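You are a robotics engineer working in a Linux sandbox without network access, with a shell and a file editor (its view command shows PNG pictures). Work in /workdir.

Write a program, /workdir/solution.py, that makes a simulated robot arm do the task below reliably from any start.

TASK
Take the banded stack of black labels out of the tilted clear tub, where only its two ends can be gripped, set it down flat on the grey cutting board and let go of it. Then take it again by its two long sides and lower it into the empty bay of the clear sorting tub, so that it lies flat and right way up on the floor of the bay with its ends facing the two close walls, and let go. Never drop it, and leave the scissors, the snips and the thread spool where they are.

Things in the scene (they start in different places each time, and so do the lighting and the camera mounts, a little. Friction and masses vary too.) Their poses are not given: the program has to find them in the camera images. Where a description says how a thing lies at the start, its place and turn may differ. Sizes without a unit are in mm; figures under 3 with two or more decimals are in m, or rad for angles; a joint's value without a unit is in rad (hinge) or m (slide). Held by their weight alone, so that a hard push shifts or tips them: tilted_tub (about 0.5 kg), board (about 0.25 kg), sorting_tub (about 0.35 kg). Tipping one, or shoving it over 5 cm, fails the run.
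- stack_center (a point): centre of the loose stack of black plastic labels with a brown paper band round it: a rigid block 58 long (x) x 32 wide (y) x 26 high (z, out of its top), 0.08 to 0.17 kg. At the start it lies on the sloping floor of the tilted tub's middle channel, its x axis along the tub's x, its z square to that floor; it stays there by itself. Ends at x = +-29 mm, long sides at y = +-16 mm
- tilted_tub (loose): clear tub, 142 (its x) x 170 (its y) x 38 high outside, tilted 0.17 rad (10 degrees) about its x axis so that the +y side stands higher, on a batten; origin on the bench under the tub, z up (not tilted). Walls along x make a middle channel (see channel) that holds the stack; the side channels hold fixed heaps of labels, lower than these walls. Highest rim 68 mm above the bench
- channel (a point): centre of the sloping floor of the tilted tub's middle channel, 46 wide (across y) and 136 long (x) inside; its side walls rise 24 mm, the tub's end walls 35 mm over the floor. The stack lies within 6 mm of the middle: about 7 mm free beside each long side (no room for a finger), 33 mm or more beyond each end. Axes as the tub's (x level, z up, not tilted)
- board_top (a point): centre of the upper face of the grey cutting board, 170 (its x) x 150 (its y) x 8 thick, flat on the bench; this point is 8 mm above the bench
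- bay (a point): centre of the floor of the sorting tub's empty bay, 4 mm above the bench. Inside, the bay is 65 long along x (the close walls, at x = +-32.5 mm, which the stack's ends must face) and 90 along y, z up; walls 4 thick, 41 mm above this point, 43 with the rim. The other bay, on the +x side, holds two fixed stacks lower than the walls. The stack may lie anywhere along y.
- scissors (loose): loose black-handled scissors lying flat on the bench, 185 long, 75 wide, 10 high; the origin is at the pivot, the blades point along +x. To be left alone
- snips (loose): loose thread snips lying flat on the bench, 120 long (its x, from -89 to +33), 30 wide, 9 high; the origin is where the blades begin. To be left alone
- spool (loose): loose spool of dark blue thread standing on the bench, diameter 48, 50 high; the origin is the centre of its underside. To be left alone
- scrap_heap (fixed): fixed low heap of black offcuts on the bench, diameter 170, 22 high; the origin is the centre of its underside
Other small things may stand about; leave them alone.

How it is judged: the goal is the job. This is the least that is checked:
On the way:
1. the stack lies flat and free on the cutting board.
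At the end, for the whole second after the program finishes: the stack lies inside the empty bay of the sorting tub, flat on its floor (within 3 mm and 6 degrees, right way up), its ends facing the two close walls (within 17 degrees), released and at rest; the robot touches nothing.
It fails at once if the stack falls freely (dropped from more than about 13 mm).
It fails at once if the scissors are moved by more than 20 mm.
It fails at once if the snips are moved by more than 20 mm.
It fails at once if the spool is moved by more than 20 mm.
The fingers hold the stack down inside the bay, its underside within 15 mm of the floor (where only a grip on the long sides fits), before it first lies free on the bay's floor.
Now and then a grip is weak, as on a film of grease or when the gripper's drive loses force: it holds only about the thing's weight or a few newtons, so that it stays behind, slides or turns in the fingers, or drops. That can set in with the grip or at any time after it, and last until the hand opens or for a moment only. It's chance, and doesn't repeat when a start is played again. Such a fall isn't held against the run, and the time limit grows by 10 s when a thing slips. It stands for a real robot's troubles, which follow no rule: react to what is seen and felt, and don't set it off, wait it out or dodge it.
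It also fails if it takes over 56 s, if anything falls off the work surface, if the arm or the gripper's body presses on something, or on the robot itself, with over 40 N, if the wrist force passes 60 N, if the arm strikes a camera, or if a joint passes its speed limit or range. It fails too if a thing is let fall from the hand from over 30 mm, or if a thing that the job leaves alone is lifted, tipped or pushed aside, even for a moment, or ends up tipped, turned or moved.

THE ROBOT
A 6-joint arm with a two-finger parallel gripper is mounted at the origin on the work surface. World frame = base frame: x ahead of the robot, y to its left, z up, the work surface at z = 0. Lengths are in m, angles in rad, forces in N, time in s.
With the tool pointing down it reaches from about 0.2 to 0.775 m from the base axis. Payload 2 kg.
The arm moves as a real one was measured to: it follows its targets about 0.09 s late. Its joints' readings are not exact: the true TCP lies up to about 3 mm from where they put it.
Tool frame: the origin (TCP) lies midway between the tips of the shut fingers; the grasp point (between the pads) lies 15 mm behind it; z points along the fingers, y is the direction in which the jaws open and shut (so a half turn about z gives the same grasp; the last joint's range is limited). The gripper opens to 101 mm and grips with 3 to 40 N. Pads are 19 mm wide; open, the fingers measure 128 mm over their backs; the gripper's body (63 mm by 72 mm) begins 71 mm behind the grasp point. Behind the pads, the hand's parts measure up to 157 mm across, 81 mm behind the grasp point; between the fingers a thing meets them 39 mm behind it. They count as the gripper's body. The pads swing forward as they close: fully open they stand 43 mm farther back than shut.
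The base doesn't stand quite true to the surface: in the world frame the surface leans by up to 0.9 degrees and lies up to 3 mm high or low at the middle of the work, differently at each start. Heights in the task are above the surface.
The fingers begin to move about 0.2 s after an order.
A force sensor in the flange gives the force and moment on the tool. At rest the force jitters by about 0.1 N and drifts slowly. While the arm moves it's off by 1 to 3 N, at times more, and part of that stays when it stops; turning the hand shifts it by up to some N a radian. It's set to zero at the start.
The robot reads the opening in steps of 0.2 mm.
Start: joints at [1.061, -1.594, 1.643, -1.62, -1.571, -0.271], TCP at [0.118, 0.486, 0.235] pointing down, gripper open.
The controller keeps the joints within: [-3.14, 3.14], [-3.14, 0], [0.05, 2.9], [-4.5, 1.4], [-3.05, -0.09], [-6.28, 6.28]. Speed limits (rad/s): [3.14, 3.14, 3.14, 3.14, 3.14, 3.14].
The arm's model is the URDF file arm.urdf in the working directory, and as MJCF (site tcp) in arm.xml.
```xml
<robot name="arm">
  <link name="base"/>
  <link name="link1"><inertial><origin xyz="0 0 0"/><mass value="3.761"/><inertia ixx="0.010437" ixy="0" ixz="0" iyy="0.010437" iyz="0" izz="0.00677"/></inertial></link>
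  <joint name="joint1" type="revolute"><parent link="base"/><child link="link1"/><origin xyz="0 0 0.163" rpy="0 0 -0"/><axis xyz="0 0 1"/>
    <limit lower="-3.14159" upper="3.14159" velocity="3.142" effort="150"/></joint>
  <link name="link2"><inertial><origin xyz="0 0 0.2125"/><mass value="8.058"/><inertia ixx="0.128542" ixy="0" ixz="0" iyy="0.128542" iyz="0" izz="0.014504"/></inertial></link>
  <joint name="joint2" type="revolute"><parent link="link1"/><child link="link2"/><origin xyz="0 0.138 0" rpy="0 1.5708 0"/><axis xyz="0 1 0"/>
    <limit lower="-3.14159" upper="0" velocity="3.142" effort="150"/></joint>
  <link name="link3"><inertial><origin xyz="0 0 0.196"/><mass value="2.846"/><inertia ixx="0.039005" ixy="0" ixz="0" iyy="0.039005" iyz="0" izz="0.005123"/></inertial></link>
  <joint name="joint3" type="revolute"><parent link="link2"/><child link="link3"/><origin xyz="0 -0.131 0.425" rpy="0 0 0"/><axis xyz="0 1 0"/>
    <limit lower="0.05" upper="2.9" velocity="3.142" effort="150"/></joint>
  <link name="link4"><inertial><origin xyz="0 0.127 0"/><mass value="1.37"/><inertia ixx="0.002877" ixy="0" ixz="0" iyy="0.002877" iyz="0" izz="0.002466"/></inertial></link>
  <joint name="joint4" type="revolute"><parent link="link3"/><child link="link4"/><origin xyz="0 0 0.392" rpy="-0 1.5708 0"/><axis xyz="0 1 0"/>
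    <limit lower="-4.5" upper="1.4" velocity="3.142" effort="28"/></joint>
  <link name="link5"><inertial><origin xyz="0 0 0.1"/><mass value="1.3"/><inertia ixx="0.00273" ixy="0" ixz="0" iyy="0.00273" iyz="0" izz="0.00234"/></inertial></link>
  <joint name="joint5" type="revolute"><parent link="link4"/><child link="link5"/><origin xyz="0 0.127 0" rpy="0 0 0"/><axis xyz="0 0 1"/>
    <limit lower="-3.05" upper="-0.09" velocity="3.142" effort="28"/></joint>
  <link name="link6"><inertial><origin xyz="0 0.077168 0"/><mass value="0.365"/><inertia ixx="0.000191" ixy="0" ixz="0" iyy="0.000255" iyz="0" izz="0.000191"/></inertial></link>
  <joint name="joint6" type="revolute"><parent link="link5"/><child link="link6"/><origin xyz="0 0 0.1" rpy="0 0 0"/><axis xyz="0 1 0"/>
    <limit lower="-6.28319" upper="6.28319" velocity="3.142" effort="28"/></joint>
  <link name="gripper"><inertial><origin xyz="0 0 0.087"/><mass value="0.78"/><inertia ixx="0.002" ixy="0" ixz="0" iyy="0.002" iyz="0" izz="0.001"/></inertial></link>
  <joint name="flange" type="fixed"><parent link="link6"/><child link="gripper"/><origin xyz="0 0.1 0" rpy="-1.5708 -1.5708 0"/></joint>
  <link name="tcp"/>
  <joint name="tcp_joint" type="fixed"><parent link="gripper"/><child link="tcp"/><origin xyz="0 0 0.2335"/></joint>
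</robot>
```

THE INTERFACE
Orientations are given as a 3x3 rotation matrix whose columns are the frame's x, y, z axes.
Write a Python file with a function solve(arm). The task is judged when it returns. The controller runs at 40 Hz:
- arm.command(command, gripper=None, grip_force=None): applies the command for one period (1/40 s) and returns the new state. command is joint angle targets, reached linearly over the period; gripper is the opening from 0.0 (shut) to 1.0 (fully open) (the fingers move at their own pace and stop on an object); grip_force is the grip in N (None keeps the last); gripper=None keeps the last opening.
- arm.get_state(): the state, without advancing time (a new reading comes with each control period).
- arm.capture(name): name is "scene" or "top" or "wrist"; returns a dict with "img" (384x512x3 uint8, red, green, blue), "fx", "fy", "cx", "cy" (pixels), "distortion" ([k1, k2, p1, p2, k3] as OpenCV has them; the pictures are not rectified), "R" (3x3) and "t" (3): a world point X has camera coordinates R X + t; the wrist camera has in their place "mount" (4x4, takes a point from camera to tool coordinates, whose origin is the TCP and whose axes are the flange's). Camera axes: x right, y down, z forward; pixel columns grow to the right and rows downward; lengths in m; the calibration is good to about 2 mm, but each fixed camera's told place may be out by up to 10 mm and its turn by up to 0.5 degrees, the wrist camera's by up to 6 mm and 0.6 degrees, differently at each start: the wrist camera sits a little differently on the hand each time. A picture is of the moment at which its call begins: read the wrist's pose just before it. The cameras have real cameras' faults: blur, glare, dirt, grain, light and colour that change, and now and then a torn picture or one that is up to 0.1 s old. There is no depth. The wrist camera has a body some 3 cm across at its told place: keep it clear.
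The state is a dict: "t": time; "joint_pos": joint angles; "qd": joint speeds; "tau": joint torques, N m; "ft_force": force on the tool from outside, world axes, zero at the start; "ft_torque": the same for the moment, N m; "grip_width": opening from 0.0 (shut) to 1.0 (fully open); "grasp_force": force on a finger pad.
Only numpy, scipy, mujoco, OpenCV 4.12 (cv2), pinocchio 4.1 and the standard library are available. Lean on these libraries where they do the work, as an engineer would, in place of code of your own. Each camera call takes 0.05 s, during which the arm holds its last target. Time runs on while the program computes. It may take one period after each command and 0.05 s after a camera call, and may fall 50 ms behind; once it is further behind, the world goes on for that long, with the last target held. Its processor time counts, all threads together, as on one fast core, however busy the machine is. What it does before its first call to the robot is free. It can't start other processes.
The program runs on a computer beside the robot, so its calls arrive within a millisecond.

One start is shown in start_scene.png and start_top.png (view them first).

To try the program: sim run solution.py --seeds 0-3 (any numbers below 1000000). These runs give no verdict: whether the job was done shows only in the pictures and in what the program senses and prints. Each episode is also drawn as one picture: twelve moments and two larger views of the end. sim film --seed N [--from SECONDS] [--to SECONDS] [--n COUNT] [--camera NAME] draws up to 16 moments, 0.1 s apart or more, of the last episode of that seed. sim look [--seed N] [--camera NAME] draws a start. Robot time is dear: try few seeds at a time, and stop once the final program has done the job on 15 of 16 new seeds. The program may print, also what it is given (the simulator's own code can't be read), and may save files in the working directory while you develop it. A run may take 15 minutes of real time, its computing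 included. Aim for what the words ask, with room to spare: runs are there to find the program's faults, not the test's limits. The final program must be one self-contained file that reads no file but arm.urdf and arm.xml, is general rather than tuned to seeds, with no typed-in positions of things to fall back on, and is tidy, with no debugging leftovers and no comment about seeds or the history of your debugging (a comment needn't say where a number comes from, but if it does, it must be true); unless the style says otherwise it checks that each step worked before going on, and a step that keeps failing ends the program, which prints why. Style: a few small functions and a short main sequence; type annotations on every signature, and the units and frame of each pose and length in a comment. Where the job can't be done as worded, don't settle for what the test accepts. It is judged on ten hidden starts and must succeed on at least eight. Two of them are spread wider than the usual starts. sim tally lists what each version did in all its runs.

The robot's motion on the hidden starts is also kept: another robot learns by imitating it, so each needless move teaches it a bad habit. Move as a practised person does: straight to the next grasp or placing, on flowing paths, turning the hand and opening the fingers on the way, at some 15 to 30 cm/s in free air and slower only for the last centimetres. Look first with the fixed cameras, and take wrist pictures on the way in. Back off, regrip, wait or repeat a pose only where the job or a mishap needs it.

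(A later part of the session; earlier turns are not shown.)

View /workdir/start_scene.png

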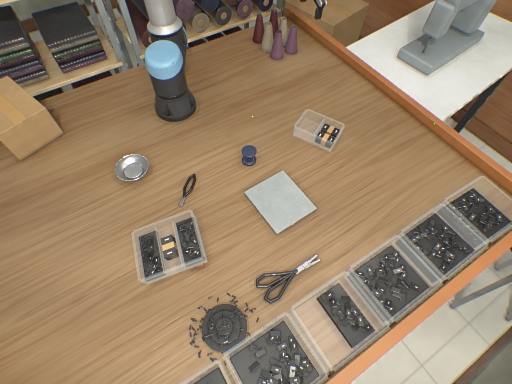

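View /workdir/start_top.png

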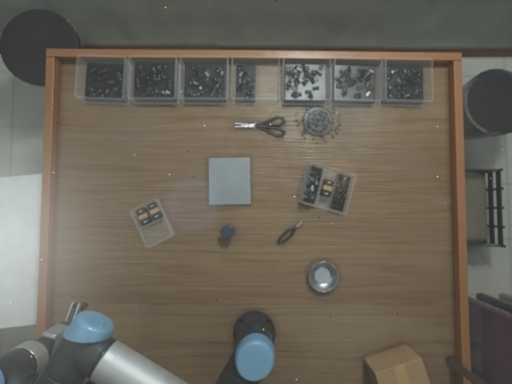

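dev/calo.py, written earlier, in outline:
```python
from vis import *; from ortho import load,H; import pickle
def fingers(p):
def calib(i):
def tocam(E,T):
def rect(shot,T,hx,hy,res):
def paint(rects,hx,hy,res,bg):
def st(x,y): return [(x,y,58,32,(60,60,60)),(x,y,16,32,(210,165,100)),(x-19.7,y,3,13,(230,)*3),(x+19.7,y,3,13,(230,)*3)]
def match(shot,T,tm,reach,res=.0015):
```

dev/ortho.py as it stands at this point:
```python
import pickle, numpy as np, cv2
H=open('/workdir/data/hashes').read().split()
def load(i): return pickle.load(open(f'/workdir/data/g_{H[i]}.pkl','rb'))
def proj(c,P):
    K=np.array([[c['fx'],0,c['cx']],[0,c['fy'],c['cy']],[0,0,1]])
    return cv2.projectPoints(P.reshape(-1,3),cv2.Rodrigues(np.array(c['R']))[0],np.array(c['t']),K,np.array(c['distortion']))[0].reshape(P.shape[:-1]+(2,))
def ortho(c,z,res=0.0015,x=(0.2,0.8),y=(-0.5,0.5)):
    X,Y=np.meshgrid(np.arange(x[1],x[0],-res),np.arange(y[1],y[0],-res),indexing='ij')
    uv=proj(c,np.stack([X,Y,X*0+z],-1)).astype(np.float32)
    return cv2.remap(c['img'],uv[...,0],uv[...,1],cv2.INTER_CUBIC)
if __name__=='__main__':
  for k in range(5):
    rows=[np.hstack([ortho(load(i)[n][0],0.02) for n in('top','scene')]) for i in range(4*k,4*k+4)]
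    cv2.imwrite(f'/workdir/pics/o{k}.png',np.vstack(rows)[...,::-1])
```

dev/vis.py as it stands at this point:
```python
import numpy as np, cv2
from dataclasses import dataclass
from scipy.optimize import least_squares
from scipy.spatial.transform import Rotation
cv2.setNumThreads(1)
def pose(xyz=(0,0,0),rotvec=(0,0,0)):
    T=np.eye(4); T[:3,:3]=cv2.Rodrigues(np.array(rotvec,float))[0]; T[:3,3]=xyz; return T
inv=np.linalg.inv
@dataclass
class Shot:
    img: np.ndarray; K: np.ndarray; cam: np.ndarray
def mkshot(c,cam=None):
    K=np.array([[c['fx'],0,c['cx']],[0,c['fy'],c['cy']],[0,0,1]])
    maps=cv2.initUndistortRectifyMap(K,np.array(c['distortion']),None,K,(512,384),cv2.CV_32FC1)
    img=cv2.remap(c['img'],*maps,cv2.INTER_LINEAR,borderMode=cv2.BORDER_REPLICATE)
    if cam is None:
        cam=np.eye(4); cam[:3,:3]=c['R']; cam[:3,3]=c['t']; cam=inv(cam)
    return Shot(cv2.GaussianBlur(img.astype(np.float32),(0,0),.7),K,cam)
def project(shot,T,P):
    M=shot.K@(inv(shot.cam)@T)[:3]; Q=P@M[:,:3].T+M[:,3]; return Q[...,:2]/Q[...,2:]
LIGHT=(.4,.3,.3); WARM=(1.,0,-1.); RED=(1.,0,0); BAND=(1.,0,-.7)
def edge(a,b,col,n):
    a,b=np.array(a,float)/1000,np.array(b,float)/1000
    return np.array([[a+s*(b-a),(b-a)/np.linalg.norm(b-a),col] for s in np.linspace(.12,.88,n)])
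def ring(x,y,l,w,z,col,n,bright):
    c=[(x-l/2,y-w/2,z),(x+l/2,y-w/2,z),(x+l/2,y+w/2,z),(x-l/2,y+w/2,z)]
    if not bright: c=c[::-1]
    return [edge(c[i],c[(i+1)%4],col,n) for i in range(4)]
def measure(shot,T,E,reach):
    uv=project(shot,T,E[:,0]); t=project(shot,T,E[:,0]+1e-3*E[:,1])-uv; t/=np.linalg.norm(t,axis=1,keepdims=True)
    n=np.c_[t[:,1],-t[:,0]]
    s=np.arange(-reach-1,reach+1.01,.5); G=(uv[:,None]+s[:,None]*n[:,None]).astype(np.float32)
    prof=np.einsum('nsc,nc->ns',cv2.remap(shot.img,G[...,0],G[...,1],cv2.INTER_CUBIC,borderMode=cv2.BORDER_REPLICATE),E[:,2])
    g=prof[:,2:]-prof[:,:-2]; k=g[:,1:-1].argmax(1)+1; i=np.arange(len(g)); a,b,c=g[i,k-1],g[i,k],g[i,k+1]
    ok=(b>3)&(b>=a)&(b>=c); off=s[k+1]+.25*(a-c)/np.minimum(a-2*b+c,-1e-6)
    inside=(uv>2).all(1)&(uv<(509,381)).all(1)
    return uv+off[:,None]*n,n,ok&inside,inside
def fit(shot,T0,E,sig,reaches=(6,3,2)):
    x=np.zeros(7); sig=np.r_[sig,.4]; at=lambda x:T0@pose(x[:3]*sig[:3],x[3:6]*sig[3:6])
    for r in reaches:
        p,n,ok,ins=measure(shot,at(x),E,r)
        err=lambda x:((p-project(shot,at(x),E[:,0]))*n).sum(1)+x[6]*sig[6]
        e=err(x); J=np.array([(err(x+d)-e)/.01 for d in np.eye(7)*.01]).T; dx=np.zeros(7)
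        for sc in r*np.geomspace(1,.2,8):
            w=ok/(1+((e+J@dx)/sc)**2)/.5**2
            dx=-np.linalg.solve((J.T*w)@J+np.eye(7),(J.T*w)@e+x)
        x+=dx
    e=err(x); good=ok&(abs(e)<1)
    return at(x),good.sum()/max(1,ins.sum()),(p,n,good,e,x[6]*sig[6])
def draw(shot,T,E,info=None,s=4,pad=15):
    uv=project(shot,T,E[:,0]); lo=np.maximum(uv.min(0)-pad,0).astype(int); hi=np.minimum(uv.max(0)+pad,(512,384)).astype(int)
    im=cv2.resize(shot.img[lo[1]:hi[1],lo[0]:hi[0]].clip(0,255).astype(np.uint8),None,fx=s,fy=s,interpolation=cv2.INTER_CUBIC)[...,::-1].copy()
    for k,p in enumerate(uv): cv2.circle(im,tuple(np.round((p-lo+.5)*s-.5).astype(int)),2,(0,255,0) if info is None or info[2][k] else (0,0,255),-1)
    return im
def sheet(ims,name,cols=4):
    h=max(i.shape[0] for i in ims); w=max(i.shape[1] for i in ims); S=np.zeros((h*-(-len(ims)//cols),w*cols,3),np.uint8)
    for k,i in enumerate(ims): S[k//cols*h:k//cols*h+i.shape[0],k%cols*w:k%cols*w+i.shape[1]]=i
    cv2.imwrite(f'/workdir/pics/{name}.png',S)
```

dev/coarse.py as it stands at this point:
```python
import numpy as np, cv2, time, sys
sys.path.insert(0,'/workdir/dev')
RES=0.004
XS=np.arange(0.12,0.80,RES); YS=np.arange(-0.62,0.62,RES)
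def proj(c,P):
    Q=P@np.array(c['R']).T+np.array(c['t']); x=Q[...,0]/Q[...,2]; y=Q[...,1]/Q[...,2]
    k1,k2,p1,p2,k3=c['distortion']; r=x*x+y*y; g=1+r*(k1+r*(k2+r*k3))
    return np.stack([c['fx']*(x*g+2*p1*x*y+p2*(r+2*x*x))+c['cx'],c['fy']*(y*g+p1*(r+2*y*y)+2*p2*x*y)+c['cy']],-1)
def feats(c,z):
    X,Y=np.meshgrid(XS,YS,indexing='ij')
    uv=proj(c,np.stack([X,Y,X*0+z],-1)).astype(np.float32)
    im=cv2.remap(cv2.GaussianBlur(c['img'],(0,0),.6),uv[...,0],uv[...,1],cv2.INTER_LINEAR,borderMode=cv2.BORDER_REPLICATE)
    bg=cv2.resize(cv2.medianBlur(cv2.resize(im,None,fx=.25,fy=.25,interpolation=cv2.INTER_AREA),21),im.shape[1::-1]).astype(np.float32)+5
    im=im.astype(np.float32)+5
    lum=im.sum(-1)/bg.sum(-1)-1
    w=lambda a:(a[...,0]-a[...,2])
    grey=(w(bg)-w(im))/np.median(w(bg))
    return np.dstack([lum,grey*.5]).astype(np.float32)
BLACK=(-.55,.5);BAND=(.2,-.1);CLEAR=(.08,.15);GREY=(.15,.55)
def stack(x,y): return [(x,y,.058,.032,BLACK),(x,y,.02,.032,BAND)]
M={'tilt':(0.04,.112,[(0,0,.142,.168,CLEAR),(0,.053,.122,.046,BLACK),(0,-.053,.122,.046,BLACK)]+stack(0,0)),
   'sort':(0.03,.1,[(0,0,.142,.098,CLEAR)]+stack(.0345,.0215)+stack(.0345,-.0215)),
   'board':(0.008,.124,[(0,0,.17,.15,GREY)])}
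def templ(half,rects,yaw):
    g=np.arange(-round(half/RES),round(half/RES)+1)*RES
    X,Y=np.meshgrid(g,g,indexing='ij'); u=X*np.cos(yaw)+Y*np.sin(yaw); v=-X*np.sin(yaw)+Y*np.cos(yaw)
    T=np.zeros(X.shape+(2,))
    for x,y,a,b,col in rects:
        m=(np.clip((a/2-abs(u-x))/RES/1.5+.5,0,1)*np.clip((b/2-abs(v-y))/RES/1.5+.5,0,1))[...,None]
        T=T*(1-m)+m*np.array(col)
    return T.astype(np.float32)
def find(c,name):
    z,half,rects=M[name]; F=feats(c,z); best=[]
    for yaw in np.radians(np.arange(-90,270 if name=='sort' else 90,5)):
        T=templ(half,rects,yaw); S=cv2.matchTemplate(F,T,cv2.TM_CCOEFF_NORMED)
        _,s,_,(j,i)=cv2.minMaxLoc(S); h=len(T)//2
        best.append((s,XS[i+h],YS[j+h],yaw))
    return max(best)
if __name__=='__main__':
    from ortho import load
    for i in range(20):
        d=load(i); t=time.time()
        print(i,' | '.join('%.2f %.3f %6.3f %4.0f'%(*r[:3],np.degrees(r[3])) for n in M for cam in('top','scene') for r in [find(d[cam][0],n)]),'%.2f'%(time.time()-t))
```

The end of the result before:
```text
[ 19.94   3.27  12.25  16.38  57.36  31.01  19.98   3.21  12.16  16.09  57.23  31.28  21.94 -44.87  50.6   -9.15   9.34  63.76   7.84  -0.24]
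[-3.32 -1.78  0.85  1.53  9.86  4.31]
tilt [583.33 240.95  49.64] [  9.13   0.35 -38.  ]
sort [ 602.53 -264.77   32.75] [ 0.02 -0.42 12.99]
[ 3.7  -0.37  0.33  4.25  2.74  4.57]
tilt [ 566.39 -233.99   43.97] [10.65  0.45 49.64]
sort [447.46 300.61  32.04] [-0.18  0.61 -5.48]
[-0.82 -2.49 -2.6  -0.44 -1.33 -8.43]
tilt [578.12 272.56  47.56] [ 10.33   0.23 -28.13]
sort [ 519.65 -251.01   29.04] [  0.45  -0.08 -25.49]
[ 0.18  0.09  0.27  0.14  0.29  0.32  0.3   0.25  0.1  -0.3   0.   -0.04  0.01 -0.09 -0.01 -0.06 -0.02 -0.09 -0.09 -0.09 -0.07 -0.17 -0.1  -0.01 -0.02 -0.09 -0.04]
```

```bash
cd /workdir/dev; cat > rim.py <<'E'
from calo import *
S=pickle.load(open('../data/sortviews.pkl','rb')); ims=[]
for k in (1,3,5,7,9,11):
    s,T=S[k]; P=T@pose((-.069,0,.0145)); im=rect(s,P@pose((.02,0,0)),.07,.06,.0002)
    lo,hi=np.percentile(im,(30,99.5)); im=((im-lo)/(hi-lo)*255).clip(0,255).astype(np.uint8)[...,::-1].copy()
    for x in (-36.5,-32.5,32.5,36.5):
        u=int((x-20+70)/.2)
        for v in (150,300,450): cv2.line(im,(u,v-20),(u,v+20),(0,0,255),1)
    for y in (-49,-45,45,49):
        v=int((60-y)/.2); cv2.line(im,(230,v),(270,v),(0,0,255),1)
    ims.append(im)
sheet(ims,'f',2)
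E
python rim.py
```

View /workdir/pics/f.png

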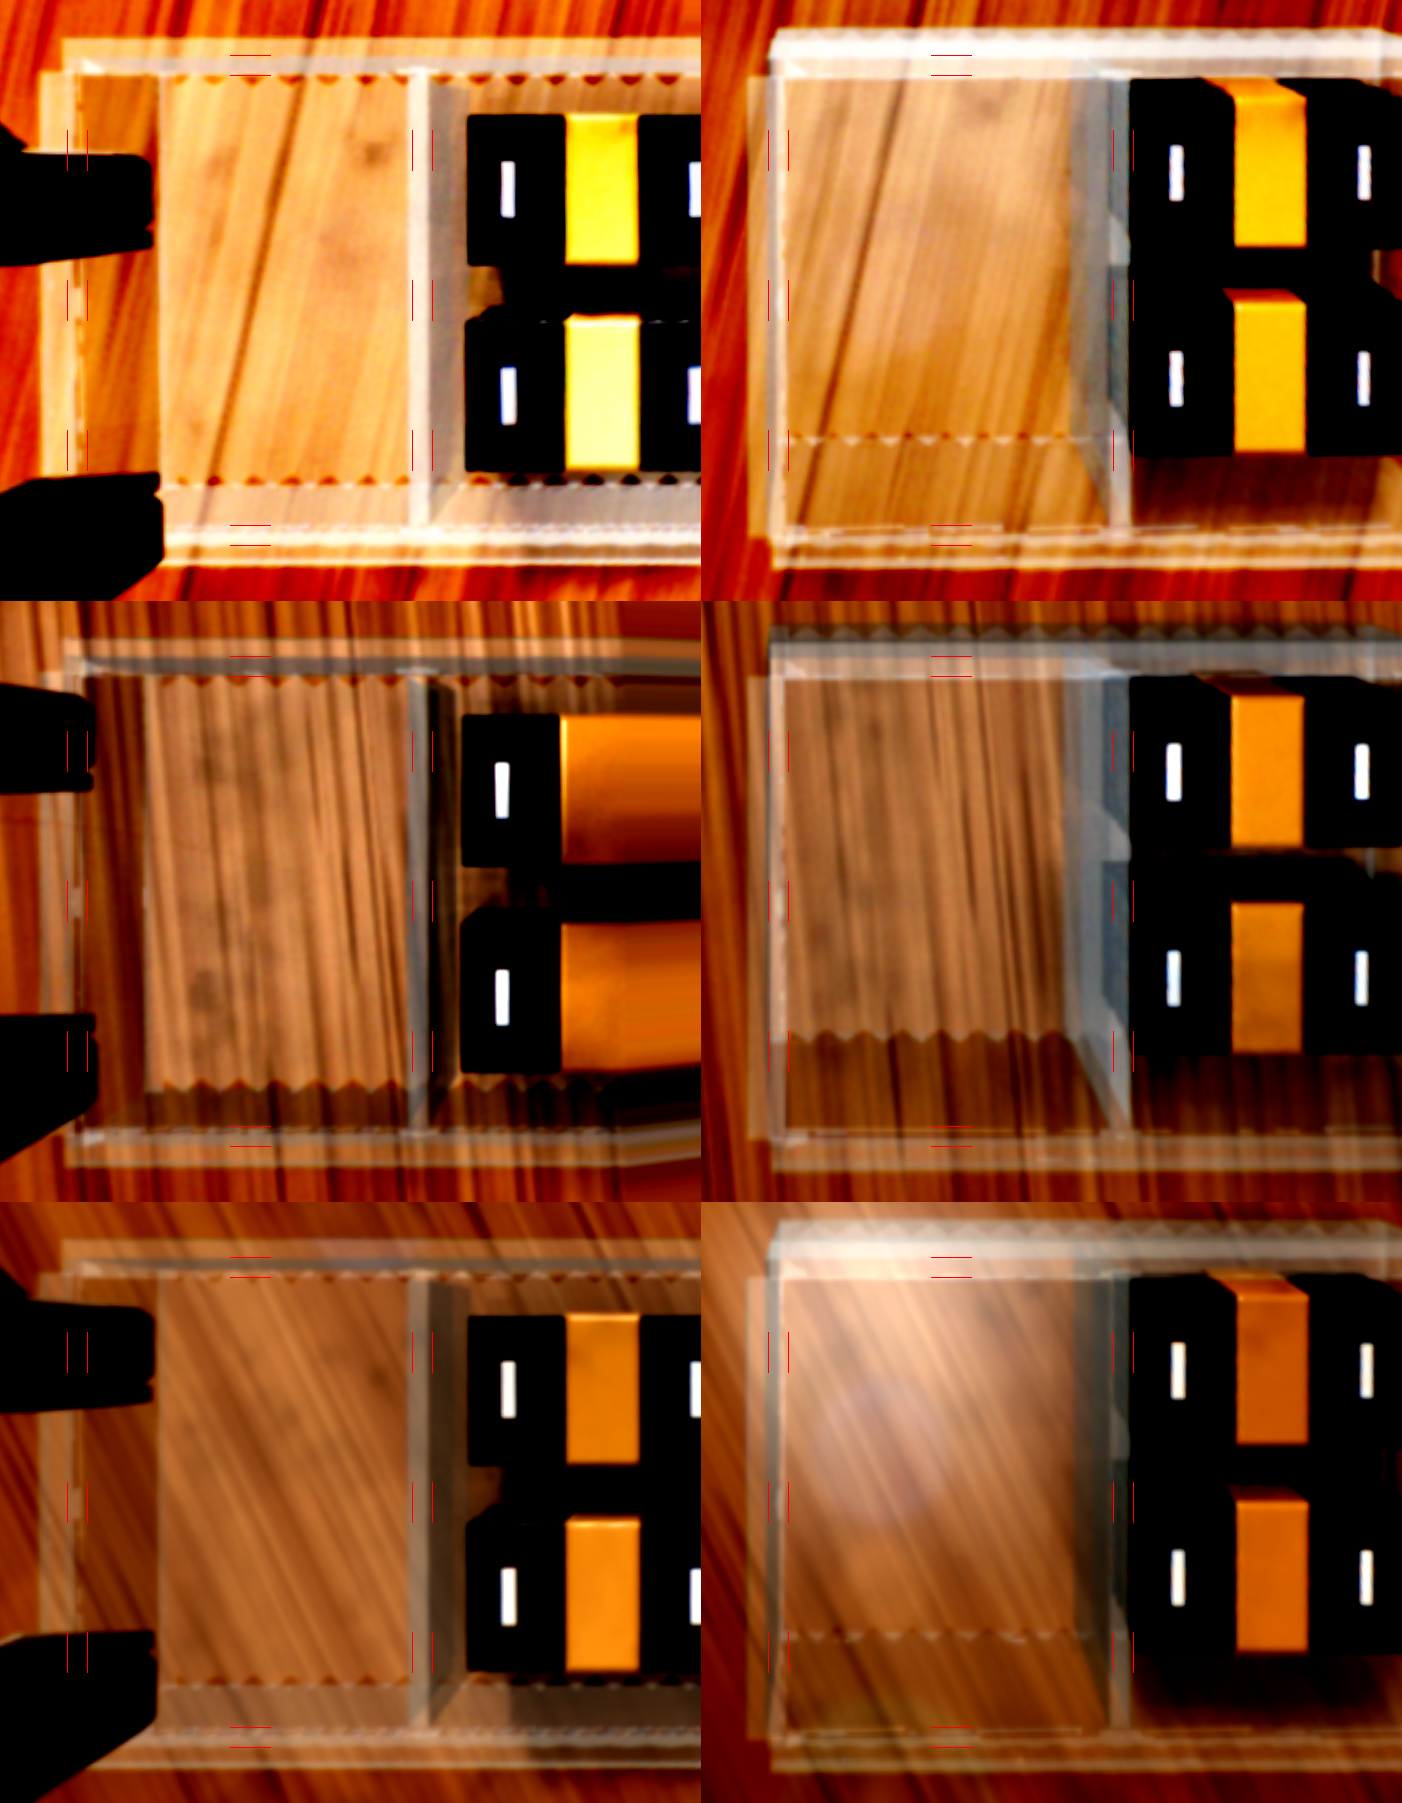

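```bash
cd /workdir; cat > solution.py <<'E'
"""Move the stack of labels from the tilted tub, by way of the board, into the sorting tub.

Lengths are in m, angles in rad and forces in N unless a comment says otherwise. A pose is a
4x4 matrix from a thing's frame to the world (base) frame unless a comment names another.
The stack's frame is at its centre: x along it, z out of its top.
"""
from collections import deque
from dataclasses import dataclass
from pathlib import Path
from typing import Any, Callable, Optional, Sequence

import cv2
import mujoco
import numpy as np
from numpy.linalg import inv, norm

Array = np.ndarray
cv2.setNumThreads(1)

PERIOD = 1 / 40                       # s
LENGTH, WIDTH, HEIGHT = 0.058, 0.032, 0.026   # the stack, along its x, y, z
FULL_OPENING = 0.101                  # between the pads
GRIP_FORCE = 25.0
GRIP_DEPTH = 0.017                    # how far the fingertips reach below the stack's top
PAIR = np.array([0.0697, 0, 0.014])   # bay frame: midway between the two fixed stacks' centres
CARRY_Z = 0.105                       # world z of the carried stack's centre: clears rims and spool
FAST, NEAR, SLOW, CREEP = 0.27, 0.14, 0.04, 0.022   # TCP speeds, m/s
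TURN_SPEED = 1.6                      # rad/s
KNOCK, TOUCH = 7.0, 3.0               # upward force that stops a descent, and that means "landed"
TRIES = 5


class Mishap(Exception):
    """A step went wrong in a way that taking the stack again may mend."""


class Failure(Exception):
    """The job cannot go on."""


# ---------------------------------------------------------------- poses

def pose(xyz: Sequence[float] = (0, 0, 0), rotvec: Sequence[float] = (0, 0, 0)) -> Array:
    """Pose from a position and a rotation vector, both in the parent frame."""
    out = np.eye(4)
    out[:3, :3] = cv2.Rodrigues(np.array(rotvec, float))[0]
    out[:3, 3] = xyz
    return out


def turned(frame: Array, yaw: float) -> Array:
    """`frame` turned about its own z axis."""
    return frame @ pose(rotvec=(0, 0, yaw))


def raised(frame: Array, height: float) -> Array:
    """`frame` shifted along the world's z axis."""
    return pose((0, 0, height)) @ frame


def facing(frame: Array, other: Array) -> Array:
    """`frame` or its half turn about z, whichever has its x axis nearer to that of `other`."""
    return frame if frame[:3, 0] @ other[:3, 0] >= 0 else turned(frame, np.pi)


def level(xyz: Sequence[float], like: Array) -> Array:
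    """Upright pose at the world point `xyz`, with the heading of `like`."""
    return pose(xyz, (0, 0, np.arctan2(like[1, 0], like[0, 0])))


def grasp_pose(stack: Array, span: float) -> Array:
    """TCP pose that grips `stack` across `span` (LENGTH: by its ends, WIDTH: by its sides)."""
    setback = 0.055 * (1 - np.sqrt(1 - (0.058 + span / 0.11) ** 2))   # pads swing on a 55 mm arc
    hand = stack @ pose((0, 0, HEIGHT / 2 - GRIP_DEPTH - setback), (np.pi, 0, 0))
    return turned(hand, -np.pi / 2) if span == LENGTH else hand


# ---------------------------------------------------------------- pictures

@dataclass
class Shot:
    """A picture freed of distortion."""
    image: Array    # RGB, float
    lens: Array     # 3x3 camera matrix, pixels
    camera: Array   # camera pose

    def project(self, frame: Array, points: Array) -> Array:
        """Pixels of `points`, which are given in `frame`."""
        matrix = self.lens @ (inv(self.camera) @ frame)[:3]
        rays = points @ matrix[:, :3].T + matrix[:, 3]
        return rays[:, :2] / rays[:, 2:]


def develop(raw: dict, camera: Array) -> Shot:
    """Shot from what `arm.capture` returned and the camera's pose."""
    lens = np.array([[raw["fx"], 0, raw["cx"]], [0, raw["fy"], raw["cy"]], [0, 0, 1]])
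    maps = cv2.initUndistortRectifyMap(lens, np.array(raw["distortion"]), None, lens,
                                       raw["img"].shape[1::-1], cv2.CV_32FC1)
    image = cv2.remap(raw["img"], *maps, cv2.INTER_LINEAR, borderMode=cv2.BORDER_REPLICATE)
    return Shot(cv2.GaussianBlur(image.astype(np.float32), (0, 0), 0.7), lens, camera)


@dataclass
class Pattern:
    """A thing's look from above, centred on its frame."""
    image: Array    # RGB; columns along x, rows along y
    pixel: float    # m per pixel
    top: float      # z of the painted plane in the thing's frame


def paint(size: Sequence[float], pixel: float, top: float, ground: tuple, patches: list) -> Pattern:
    """Pattern from rectangles (x, y, length, width, colour); all in the thing's frame, in mm."""
    x, y = np.meshgrid(*[np.arange(-(s // 2 // pixel), s // 2 // pixel + 1) * pixel for s in size])
    image = np.zeros((*x.shape, 3)) + ground
    for px, py, length, width, colour in patches:
        cover = (np.clip((length / 2 - abs(x - px)) / pixel + 0.5, 0, 1)
                 * np.clip((width / 2 - abs(y - py)) / pixel + 0.5, 0, 1))
        image += cover[..., None] * (colour - image)
    return Pattern(image.astype(np.float32), pixel / 1000, top / 1000)


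def match(shot: Shot, pattern: Pattern, guesses: Sequence[Array], reach: float,
          avoid: Sequence[Array] = ()) -> tuple[Array, float]:
    """Best pose within `reach` along x and y of one of `guesses`, and its correlation.

    Places within 30 mm of the world points `avoid` are passed over.
    """
    n, step = round(reach / pattern.pixel), pattern.pixel
    cols, rows = (s + 2 * n for s in pattern.image.shape[1::-1])
    grid = np.array([[step, 0, -(cols // 2) * step], [0, step, -(rows // 2) * step],
                     [0, 0, pattern.top], [0, 0, 1]])
    found = []
    for guess in guesses:
        warp = shot.lens @ (inv(shot.camera) @ guess)[:3] @ grid
        view = cv2.warpPerspective(shot.image, warp, (cols, rows), borderMode=cv2.BORDER_REPLICATE,
                                   flags=cv2.INTER_LINEAR | cv2.WARP_INVERSE_MAP)
        scores = cv2.matchTemplate(view, pattern.image, cv2.TM_CCOEFF_NORMED)
        for point in avoid:
            col, row = (inv(guess) @ [*point, 1])[:2] / step + n
            cv2.circle(scores, (round(col), round(row)), round(0.03 / step), -1, cv2.FILLED)
        _, score, _, (col, row) = cv2.minMaxLoc(scores)
        found.append((guess @ pose(((col - n) * step, (row - n) * step, 0)), score))
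    return max(found, key=lambda item: item[1])


def edge(start: tuple, end: tuple, colour: tuple, count: int) -> Array:
    """Samples (point, direction, RGB weights) of an edge with its bright side on the left.

    `start` and `end` are in the thing's frame, in mm; the samples are in m.
    """
    a, b = np.array(start) / 1000, np.array(end) / 1000
    return np.array([[a + s * (b - a), (b - a) / norm(b - a), colour]
                     for s in np.linspace(0.12, 0.88, count)])


def find_edges(shot: Shot, frame: Array, edges: Array, reach: int) -> tuple[Array, Array, Array]:
    """Strongest step within `reach` pixels of each sample: its pixel, its normal, and if clear."""
    pixels = shot.project(frame, edges[:, 0])
    along = shot.project(frame, edges[:, 0] + 1e-3 * edges[:, 1]) - pixels
    normals = along[:, ::-1] * (1, -1) / norm(along, axis=1, keepdims=True)
    offsets = np.arange(-reach - 1, reach + 1.1, 0.5)
    probes = (pixels[:, None] + offsets[:, None] * normals[:, None]).astype(np.float32)
    colours = cv2.remap(shot.image, probes, None, cv2.INTER_CUBIC, borderMode=cv2.BORDER_REPLICATE)
    profile = np.einsum("nsc,nc->ns", colours, edges[:, 2])
    slope = profile[:, 2:] - profile[:, :-2]
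    best = slope[:, 1:-1].argmax(axis=1) + 1
    before, peak, after = (slope[np.arange(len(edges)), best + k] for k in (-1, 0, 1))
    shift = offsets[best + 1] + 0.25 * (before - after) / np.minimum(before - 2 * peak + after, -1e-6)
    clear = (peak > 3) & (peak >= np.maximum(before, after))
    return pixels + shift[:, None] * normals, normals, clear


def fit(shot: Shot, guess: Array, edges: Array, spread: Sequence[float],
        reaches: Sequence[int] = (6, 4, 2, 2)) -> tuple[Array, float]:
    """Pose that lays `edges` on the picture's edges, and the share of those in view that agree.

    `spread` is how far off `guess` may be: x, y, z and the turns about them, in its own frame.
    The seventh unknown is how far bright areas bleed into dark ones, in pixels.
    """
    scale = np.array([*spread, 0.3])

    def moved(x: Array) -> Array:
        return guess @ pose(*(x * scale)[:6].reshape(2, 3))

    def misfit(x: Array) -> Array:
        gap = pixels - shot.project(moved(x), edges[:, 0])
        return (gap * normals).sum(axis=1) + x[6] * scale[6]

    x = np.zeros(7)
    for reach in reaches:
        pixels, normals, clear = find_edges(shot, moved(x), edges, reach)
        in_view = ((pixels > 2) & (pixels < np.array(shot.image.shape[1::-1]) - 3)).all(axis=1)
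        error, step = misfit(x), np.zeros(7)
        jacobian = np.array([misfit(x + d) - error for d in 0.01 * np.eye(7)]).T / 0.01
        for tolerance in reach * np.geomspace(1, 0.2, 8):
            weights = 4 * (clear & in_view) / (1 + ((error + jacobian @ step) / tolerance) ** 2)
            weighted = jacobian.T * weights
            step = -np.linalg.solve(weighted @ jacobian + np.eye(7), weighted @ error + x)
        x += step
    agree = clear & in_view & (abs(misfit(x)) < 1)
    return moved(x), agree.sum() / max(in_view.sum(), len(edges) / 2)


# ---------------------------------------------------------------- what things look like (mm)

WOOD, CLEAR, GREY = (165, 125, 90), (165, 142, 120), (160, 163, 160)
BLACK, BROWN, WHITE = (60, 60, 60), (205, 160, 100), (225, 225, 225)
LIGHT, RED, WARM = (0.4, 0.3, 0.3), (1, 0, 0), (1, 0, -0.7)   # RGB weights that show an edge


def stack_patches(x: float, y: float) -> list:
    """The top of a stack centred at (x, y), mm: label, band and two white marks."""
    return [(x, y, 58, 32, BLACK), (x, y, 16, 32, BROWN),
            (x - 20, y, 3.2, 12, WHITE), (x + 20, y, 3.2, 12, WHITE)]


def stack_edges(y: float) -> Array:
    """Edges on the top of a stack centred at (0, y, 0), mm: marks, band and ends."""
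    lines = []
    for s in (-1, 1):
        corners = [(20 * s + dx, y + dy, 13) for dx, dy in
                   ((-1.6, -6.1), (1.6, -6.1), (1.6, 6.1), (-1.6, 6.1))]
        lines += [edge(corners[k - 1], corners[k], LIGHT, 3 if k % 2 else 5) for k in range(4)]
        lines += [edge((8.1 * s, y - 16 * s, 13.4), (8.1 * s, y + 16 * s, 13.4), WARM, 8),
                  edge((28.7 * s, y + 15 * s, 13), (28.7 * s, y - 15 * s, 13), RED, 4)]
        lines += [edge((x + 9 * s, y - 15.6 * s, 13), (x - 9 * s, y - 15.6 * s, 13), RED, 2)
                  for x in (-19, 19)]
    return np.concatenate(lines)


TILTED_TUB = paint((172, 200), 5, 0, WOOD, [(0, 0, 146, 172, CLEAR), (0, 53, 122, 46, BLACK),
                                            (0, -53, 122, 46, BLACK), *stack_patches(0, 0)])
SORTING_TUB = paint((172, 130), 5, 0, WOOD, [(0, 0, 148, 104, CLEAR),
                                             *stack_patches(35, 22), *stack_patches(35, -22)])
BOARD = paint((210, 190), 5, 0, WOOD, [(0, 0, 170, 150, GREY)])
STACK = paint((62, 34), 1.5, 13, CLEAR, stack_patches(0, 0))
FIXED_PAIR = paint((66, 84), 1.5, 13, CLEAR, stack_patches(0, 22) + stack_patches(0, -22))
STACK_EDGES = stack_edges(0)
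PAIR_EDGES = np.concatenate([stack_edges(22), stack_edges(-22)])
FINGER_EDGES = np.concatenate([   # outline of the fully open fingers, tool frame
    edge((7, -50.5, -45), (-8, -50.5, -45), RED, 8), edge((-8, 50.5, -45), (7, 50.5, -45), RED, 8),
    edge((-9.3, -50.5, -46), (-9.3, -50.5, -59), RED, 8),
    edge((-9.3, 50.5, -59), (-9.3, 50.5, -46), RED, 8),
    edge((9.3, -61, -45), (9.3, -55, -45), RED, 6), edge((9.3, 55, -45), (9.3, 61, -45), RED, 6),
    edge((7.8, -63.4, -69), (7.8, -63.7, -48), RED, 8)])


# ---------------------------------------------------------------- the robot

MODEL = mujoco.MjModel.from_xml_path(str(Path(__file__).with_name("arm.xml")))
DATA = mujoco.MjData(MODEL)
SMOOTHING = np.hanning(15)[1:-1] / np.hanning(15).sum()   # blends one leg of a path into the next


def forward(joints: Array) -> Array:
    """TCP pose at the given joint angles."""
    DATA.qpos[:] = joints
    mujoco.mj_kinematics(MODEL, DATA)
    tcp = pose(DATA.site("tcp").xpos)
    tcp[:3, :3] = DATA.site("tcp").xmat.reshape(3, 3)
    return tcp


def difference(start: Array, goal: Array) -> Array:
    """Shift and rotation vector, world axes, from one pose to another."""
    turn = cv2.Rodrigues(goal[:3, :3] @ start[:3, :3].T)[0].ravel()
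    return np.concatenate([goal[:3, 3] - start[:3, 3], turn])


def inverse(tcp: Array, joints: Array) -> Array:
    """Joint angles near `joints` that give the TCP pose `tcp`."""
    jacobian = np.zeros((6, 6))
    for _ in range(3):
        error = difference(forward(joints), tcp)
        mujoco.mj_comPos(MODEL, DATA)
        mujoco.mj_jacSite(MODEL, DATA, jacobian[:3], jacobian[3:], MODEL.site("tcp").id)
        joints = joints + np.linalg.solve(jacobian, error)
    if not (np.all(joints > MODEL.jnt_range[:, 0]) and np.all(joints < MODEL.jnt_range[:, 1])):
        raise Failure("the path leaves the arm's reach")
    return joints


class Robot:
    """Follows straight legs, smoothed into one flowing path, and watches the grip."""

    def __init__(self, arm: Any) -> None:
        self.arm = arm
        self.state = arm.get_state()
        self.plan = deque([np.array(self.state["joint_pos"])] * len(SMOOTHING), len(SMOOTHING))
        self.opening = FULL_OPENING   # ordered gap between the pads
        self.span = 0.0               # size of what is held between the pads, 0 if nothing
        self.mount = np.eye(4)        # wrist camera's pose in the tool frame

    def tcp(self) -> Array:
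        """Measured TCP pose."""
        return forward(self.state["joint_pos"])

    def aim(self) -> Array:
        """TCP pose at which the path planned so far ends."""
        return forward(self.plan[-1])

    def gap(self) -> float:
        """Measured gap between the pads."""
        return self.state["grip_width"] * FULL_OPENING

    def step(self, joints: Optional[Array] = None) -> None:
        """Run one period, with the path extended to `joints` if given."""
        self.plan.append(self.plan[-1] if joints is None else joints)
        self.state = self.arm.command(SMOOTHING @ np.array(self.plan),
                                      self.opening / FULL_OPENING, GRIP_FORCE)
        if self.span and self.gap() < self.span - 0.005:
            self.span = 0.0
            raise Mishap("the stack slipped out of the fingers")

    def move(self, goal: Array, speed: float, stop_force: float = np.inf) -> bool:
        """Add a leg to the TCP pose `goal`; halt and return True on meeting `stop_force` upward."""
        start, rest = self.aim(), self.state["ft_force"][2]
        change = difference(start, goal)
        seconds = max(norm(change[:3]) / speed, norm(change[3:]) / TURN_SPEED, PERIOD)
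        for s in np.linspace(0, 1, round(seconds / PERIOD) + 1)[1:]:
            tcp = pose(rotvec=s * change[3:]) @ start
            tcp[:3, 3] = start[:3, 3] + s * change[:3]
            self.step(inverse(tcp, self.plan[-1]))
            if self.state["ft_force"][2] - rest > stop_force:
                self.plan.extend([np.array(self.state["joint_pos"])] * len(SMOOTHING))
                return True
        return False

    def settle(self) -> None:
        """Let the arm reach the end of its path."""
        for _ in range(len(SMOOTHING) + 3):
            self.step()

    def grip(self, span: float) -> None:
        """Close on something that measures `span` between the pads."""
        self.opening = 0.0
        for _ in range(60):
            self.step()
            if self.gap() < span - 0.005:
                break
            if self.gap() < span + 0.003 and self.state["grasp_force"] > 0.6 * GRIP_FORCE:
                self.span = span
                return
        raise Mishap(f"no firm grip (gap {1000 * self.gap():.0f} mm)")

    def release(self, opening: float) -> None:
        """Open to the gap `opening`, and wait until the pads are clear."""
        self.span, self.opening = 0.0, opening
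        for _ in range(60):
            if self.gap() > opening - 0.005:
                return
            self.step()
        raise Failure("the fingers do not open")

    def look(self, read: Callable[[Shot], Any], pictures: int = 3) -> Any:
        """What `read` makes of a wrist picture; None if it makes nothing of several."""
        for _ in range(pictures):
            self.state = self.arm.get_state()
            result = read(develop(self.arm.capture("wrist"), self.tcp() @ self.mount))
            if result is not None:
                return result
            self.settle()
        return None


# ---------------------------------------------------------------- finding things

def calibrate(robot: Robot) -> None:
    """Find how the wrist camera sits on the hand from its view of the open fingers."""
    for _ in range(3):
        raw = robot.arm.capture("wrist")
        told = np.array(raw["mount"])
        hand, share = fit(develop(raw, told), np.eye(4), FINGER_EDGES,
                          (0.003, 0.003, 0.003, 0.004, 0.004, 0.004), (22, 22, 10, 4, 2))
        if share > 0.7:
            robot.mount = inv(hand) @ told
            return
    print("the fingers' outline is unclear: using the told camera mount")
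    robot.mount = told


def survey(arm: Any) -> tuple[Array, Array, Array]:
    """Rough poses of the stack, the board's top and the bay, from the fixed cameras."""
    raise NotImplementedError


def see_stack(shot: Shot, guess: Array) -> Optional[Array]:
    """Pose of the stack lying near the pose `guess`, or None."""
    rough, _ = match(shot, STACK, [turned(guess, a) for a in np.radians(range(-15, 16, 5))], 0.035)
    stack, share = fit(shot, rough, STACK_EDGES, (0.005, 0.005, 0.01, 0.15, 0.08, 0.05))
    print('stack', round(_, 2), round(share, 2))
    return stack if share > 0.6 else None


def see_held(shot: Shot, tcp: Array, held: Array) -> Optional[Array]:
    """Pose in the tool frame of the stack, last known at `held` in that frame, or None."""
    for swings in ((0,), (-0.6, -0.4, -0.2, 0.2, 0.4, 0.6)):   # about the axis through the pads
        guesses = [tcp @ pose(held[:3, 3], (0, a, 0)) @ pose(-held[:3, 3]) @ held for a in swings]
        rough, _ = match(shot, STACK, guesses, 0.015)
        pinned = abs(held[1, :3])   # the stack's axis that the pads hold in line
        spread = (*(0.005 - 0.003 * pinned), *(0.01 + 0.1 * pinned))
        stack, share = fit(shot, rough, STACK_EDGES, spread)
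        print('held', round(_, 2), round(share, 2))
        if share > 0.6:
            return inv(tcp) @ stack
    return None


def see_bay(shot: Shot, guess: Array) -> Optional[Array]:
    """Pose of the bay near the pose `guess`, told by the two fixed stacks beside it, or None."""
    guesses = [turned(guess @ pose(PAIR), a) for a in np.radians(range(-12, 13, 4))]
    rough, _ = match(shot, FIXED_PAIR, guesses, 0.03)
    pair, share = fit(shot, rough, PAIR_EDGES, (0.005, 0.005, 0.01, 0.007, 0.007, 0.05))
    print('bay', round(_, 2), round(share, 2))
    return pair @ pose(-PAIR) if share > 0.6 else None


# ---------------------------------------------------------------- the steps

def ease_in(robot: Robot, tcp: Array) -> None:
    """Sink slowly through the last 12 mm to the pose `tcp`, so that a picture can be taken."""
    robot.move(raised(tcp, 0.012), FAST)
    robot.move(tcp, SLOW)


def pick(robot: Robot, guess: Array, span: float, heading: Array, height: float) -> Array:
    """Grip the stack near the pose `guess` across `span`, looking from `height` above the grip.

    The hand's x axis points like that of `heading`. Returns the stack's pose in the tool frame.
    """
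    ease_in(robot, raised(facing(grasp_pose(guess, span), heading), height))
    stack = robot.look(lambda shot: see_stack(shot, guess))
    if stack is None:
        raise Mishap("the stack is not where it was expected")
    tcp = facing(grasp_pose(stack, span), robot.aim())
    robot.opening = span + 0.02
    robot.move(tcp @ pose((0, 0, -min(0.03, height / 2))), NEAR)
    if robot.move(tcp @ pose((0, 0, -0.005)), NEAR, KNOCK) or robot.move(tcp, SLOW, KNOCK):
        raise Mishap("the fingers met something on the way down")
    robot.grip(span)
    return inv(tcp) @ stack


def carry(robot: Robot, held: Array, goal: Array) -> None:
    """Lift the stack, at `held` in the tool frame, and take it in an arc to the pose `goal`."""
    robot.move(robot.aim() @ pose((0, 0, -0.035)), NEAR)
    start = robot.aim() @ held
    way = (goal - start)[:3, 3] * (1, 1, 0)
    corner = way * min(0.3, 0.03 / norm(way))
    for frame, shift in ((start, corner), (goal, -corner)):
        via = pose(shift + (0, 0, max(0, CARRY_Z - frame[2, 3]))) @ frame
        robot.move(via @ inv(held), FAST)
    ease_in(robot, goal @ inv(held))


def lower(robot: Robot, held: Array, rest: Array, margin: float) -> Array:
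    """Lower the stack until it lands within `margin` of the pose `rest`; returns where it lies."""
    tcp = rest @ inv(held)
    if not robot.move(raised(tcp, margin), NEAR, KNOCK):
        if not robot.move(raised(tcp, -margin - 0.008), CREEP, TOUCH):
            raise Mishap("the stack met nothing to rest on")
    return robot.tcp() @ held


def put_on_board(robot: Robot, held: Array, board: Array, bay: Array) -> Array:
    """Set the stack down on the board, in line with the bay, and let go; returns its pose."""
    rest = facing(level(board[:3, 3] + (0, 0, HEIGHT / 2), bay), robot.aim() @ held)
    carry(robot, held, raised(rest, 0.025))
    held = robot.look(lambda shot: see_held(shot, robot.tcp(), held))
    stack = lower(robot, held, rest, 0.008)
    print('board landed', 1000 * (stack - rest)[:3, 3])
    robot.release(LENGTH + 0.02)
    robot.move(raised(robot.aim(), 0.015), NEAR)
    return stack


def put_in_bay(robot: Robot, held: Array, bay: Array) -> Array:
    """Lower the stack onto the bay's floor and let go; returns its pose."""
    carry(robot, held, facing(bay @ pose((0.015, 0, 0.095)), robot.aim() @ held))
    bay, held = robot.look(lambda shot: (see_bay(shot, bay), see_held(shot, robot.tcp(), held)))
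    rest = facing(bay @ pose((0, 0, HEIGHT / 2)), robot.aim() @ held)
    robot.move(raised(rest, 0.062) @ inv(held), NEAR)
    stack = lower(robot, held, rest, 0.006)
    print('bay landed', 1000 * (inv(rest) @ stack)[:3, 3])
    robot.release(WIDTH + 0.012)
    robot.move(raised(robot.aim(), 0.07), NEAR)
    robot.settle()
    print('final', 1000 * (inv(rest) @ robot.look(lambda shot: see_stack(shot, stack)))[:3, 3])
    return stack


def solve(arm: Any) -> None:
    """Do the job."""
    robot = Robot(arm)
    stack, board, bay = survey(arm)
    calibrate(robot)
    held = pick(robot, stack, LENGTH, robot.aim(), 0.08)
    stack = put_on_board(robot, held, board, bay)
    held = pick(robot, stack, WIDTH, bay, 0.025)
    put_in_bay(robot, held, bay)
E
cat > dev/tsurv.py <<'E'
import sys,time; sys.path[:0]=['/workdir','/workdir/dev']
from solution import *; from ortho import load
np.set_printoptions(precision=1,suppress=True,linewidth=170)
def fixed(raw):
    v=pose(raw['t']); v[:3,:3]=raw['R']; return develop(raw,inv(v))
for i in range(20):
    d=load(i); raw=d['wrist'][0]; told=np.array(raw['mount'])
    hand,share=fit(develop(raw,told),np.eye(4),FINGER_EDGES,(.003,.003,.003,.004,.004,.004),(22,22,10,4,2))
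    out=[];t=time.process_time()
    for pat,z,rng in((TILTED_TUB,.04,range(-90,90,10)),(SORTING_TUB,.03,range(-180,180,10)),(BOARD,.008,range(-45,45,15))):
        for cam in('top','scene'):
            T,s=match(fixed(d[cam][0]),pat,[pose((.42,0,z),(0,0,a)) for a in np.radians(rng)],.48)
            out.append('%.2f %.3f %6.3f %4.0f'%(s,*T[:2,3],np.degrees(np.arctan2(T[1,0],T[0,0]))))
    print(i,'%.2f'%share,' | '.join(out),'%.2f'%(time.process_time()-t))
E
python dev/tsurv.py
```

```text
0 1.00 0.73 0.590  0.242  -40 | 0.61 0.569  0.247  -40 | 0.68 0.569 -0.268   10 | 0.60 0.559 -0.270   10 | 0.82 0.458  0.031   15 | 0.70 0.438  0.031   15 0.68
1 0.96 0.81 0.556 -0.212   50 | 0.75 0.575 -0.235   50 | 0.61 0.405  0.317  -10 | 0.42 0.415  0.295    0 | 0.71 0.424  0.014  -15 | 0.65 0.436  0.001  -15 0.69
2 0.96 0.76 0.584  0.275  -30 | 0.61 0.573  0.275  -30 | 0.67 0.493 -0.233  -30 | 0.63 0.485 -0.231  -20 | 0.90 0.548  0.024   15 | 0.81 0.537  0.026   15 0.67
3 0.98 0.83 0.580 -0.332   10 | 0.82 0.583 -0.322   10 | 0.64 0.429  0.289  -20 | 0.52 0.431  0.294  -20 | 0.90 0.460  0.085    0 | 0.88 0.465  0.090    0 0.77
4 1.00 0.78 0.541  0.318  -20 | 0.70 0.536  0.319  -20 | 0.64 0.584 -0.134  -20 | 0.63 0.584 -0.134  -20 | 0.70 0.480  0.047   15 | 0.67 0.474  0.051   15 0.76
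5 0.96 0.84 0.473 -0.268  -30 | 0.74 0.484 -0.279  -20 | 0.52 0.503  0.333  -30 | 0.39 0.825  0.025    0 | 0.91 0.470  0.065    0 | 0.75 0.470  0.060    0 0.73
6 1.00 0.79 0.502  0.243   20 | 0.57 0.505  0.249   20 | 0.70 0.543 -0.367  -10 | 0.65 0.549 -0.363  -10 | 0.86 0.447 -0.054  -15 | 0.69 0.454 -0.045  -15 0.70
7 0.92 0.82 0.540 -0.312  -30 | 0.83 0.538 -0.304  -20 | 0.63 0.408  0.341   20 | 0.58 0.409  0.337   20 | 0.90 0.459  0.088   15 | 0.91 0.456  0.098   15 0.72
8 0.98 0.69 0.460  0.165    0 | 0.65 0.470  0.160    0 | 0.63 0.541 -0.204  -10 | 0.56 0.551 -0.206  -10 | 0.83 0.480 -0.045    0 | 0.85 0.495 -0.045    0 0.72
9 0.96 0.88 0.456 -0.120   10 | 0.75 0.442 -0.123   10 | 0.65 0.625  0.256   20 | 0.44 0.624  0.229   20 | 0.87 0.480  0.090    0 | 0.66 0.460  0.090    0 0.70
10 0.94 0.77 0.534  0.327  -30 | 0.54 0.578  0.305  -40 | 0.70 0.458 -0.162   20 | 0.56 0.461 -0.155   20 | 0.76 0.439  0.072  -15 | 0.60 0.442  0.082  -15 0.70
11 1.00 0.72 0.368  0.339  -10 | 0.71 0.376  0.328  -10 | 0.70 0.572 -0.300  -20 | 0.59 0.575 -0.306  -20 | 0.80 0.420 -0.055    0 | 0.83 0.425 -0.060    0 0.72
12 0.89 0.56 0.430 -0.339  -20 | 0.65 0.437 -0.347  -20 | 0.72 0.415  0.337  -20 | 0.57 0.421  0.324  -20 | 0.89 0.525 -0.020    0 | 0.88 0.530 -0.025    0 0.71
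13 0.89 0.86 0.501 -0.220  -30 | 0.77 0.492 -0.226  -30 | 0.61 0.615  0.228  -30 | 0.39 0.870 -0.015   90 | 0.95 0.580  0.015    0 | 0.90 0.570  0.010    0 0.70
14 1.00 0.66 0.448 -0.166   40 | 0.73 0.451 -0.170   40 | 0.64 0.465  0.176   10 | 0.61 0.465  0.176   10 | 0.82 0.645 -0.040    0 | 0.81 0.640 -0.040    0 0.70
15 1.00 0.81 0.471  0.225  -40 | 0.82 0.475  0.221  -40 | 0.48 0.486 -0.260  -10 | 0.73 0.489 -0.271  -10 | 0.84 0.500 -0.085    0 | 0.85 0.500 -0.090    0 0.72
16 0.96 0.59 0.596 -0.365   10 | 0.57 0.900  0.090    0 | 0.70 0.607  0.334   20 | 0.57 0.618  0.349   20 | 0.90 0.560 -0.020    0 | 0.82 0.565 -0.010    0 0.76
17 0.93 0.73 0.468  0.277   10 | 0.56 0.485  0.265   10 | 0.67 0.472 -0.209   10 | 0.56 0.489 -0.221   10 | 0.93 0.550 -0.030    0 | 0.85 0.565 -0.035    0 0.74
18 1.00 0.78 0.530 -0.152  -20 | 0.57 0.534 -0.153  -20 | 0.67 0.430  0.320    0 | 0.49 0.436  0.313   10 | 0.71 0.585  0.110    0 | 0.52 0.590  0.105    0 0.75
19 1.00 0.58 0.583 -0.227  -10 | 0.70 0.572 -0.235  -10 | 0.70 0.515  0.290    0 | 0.51 0.497  0.283   10 | 0.92 0.525  0.100    0 | 0.90 0.510  0.095    0 0.75
```

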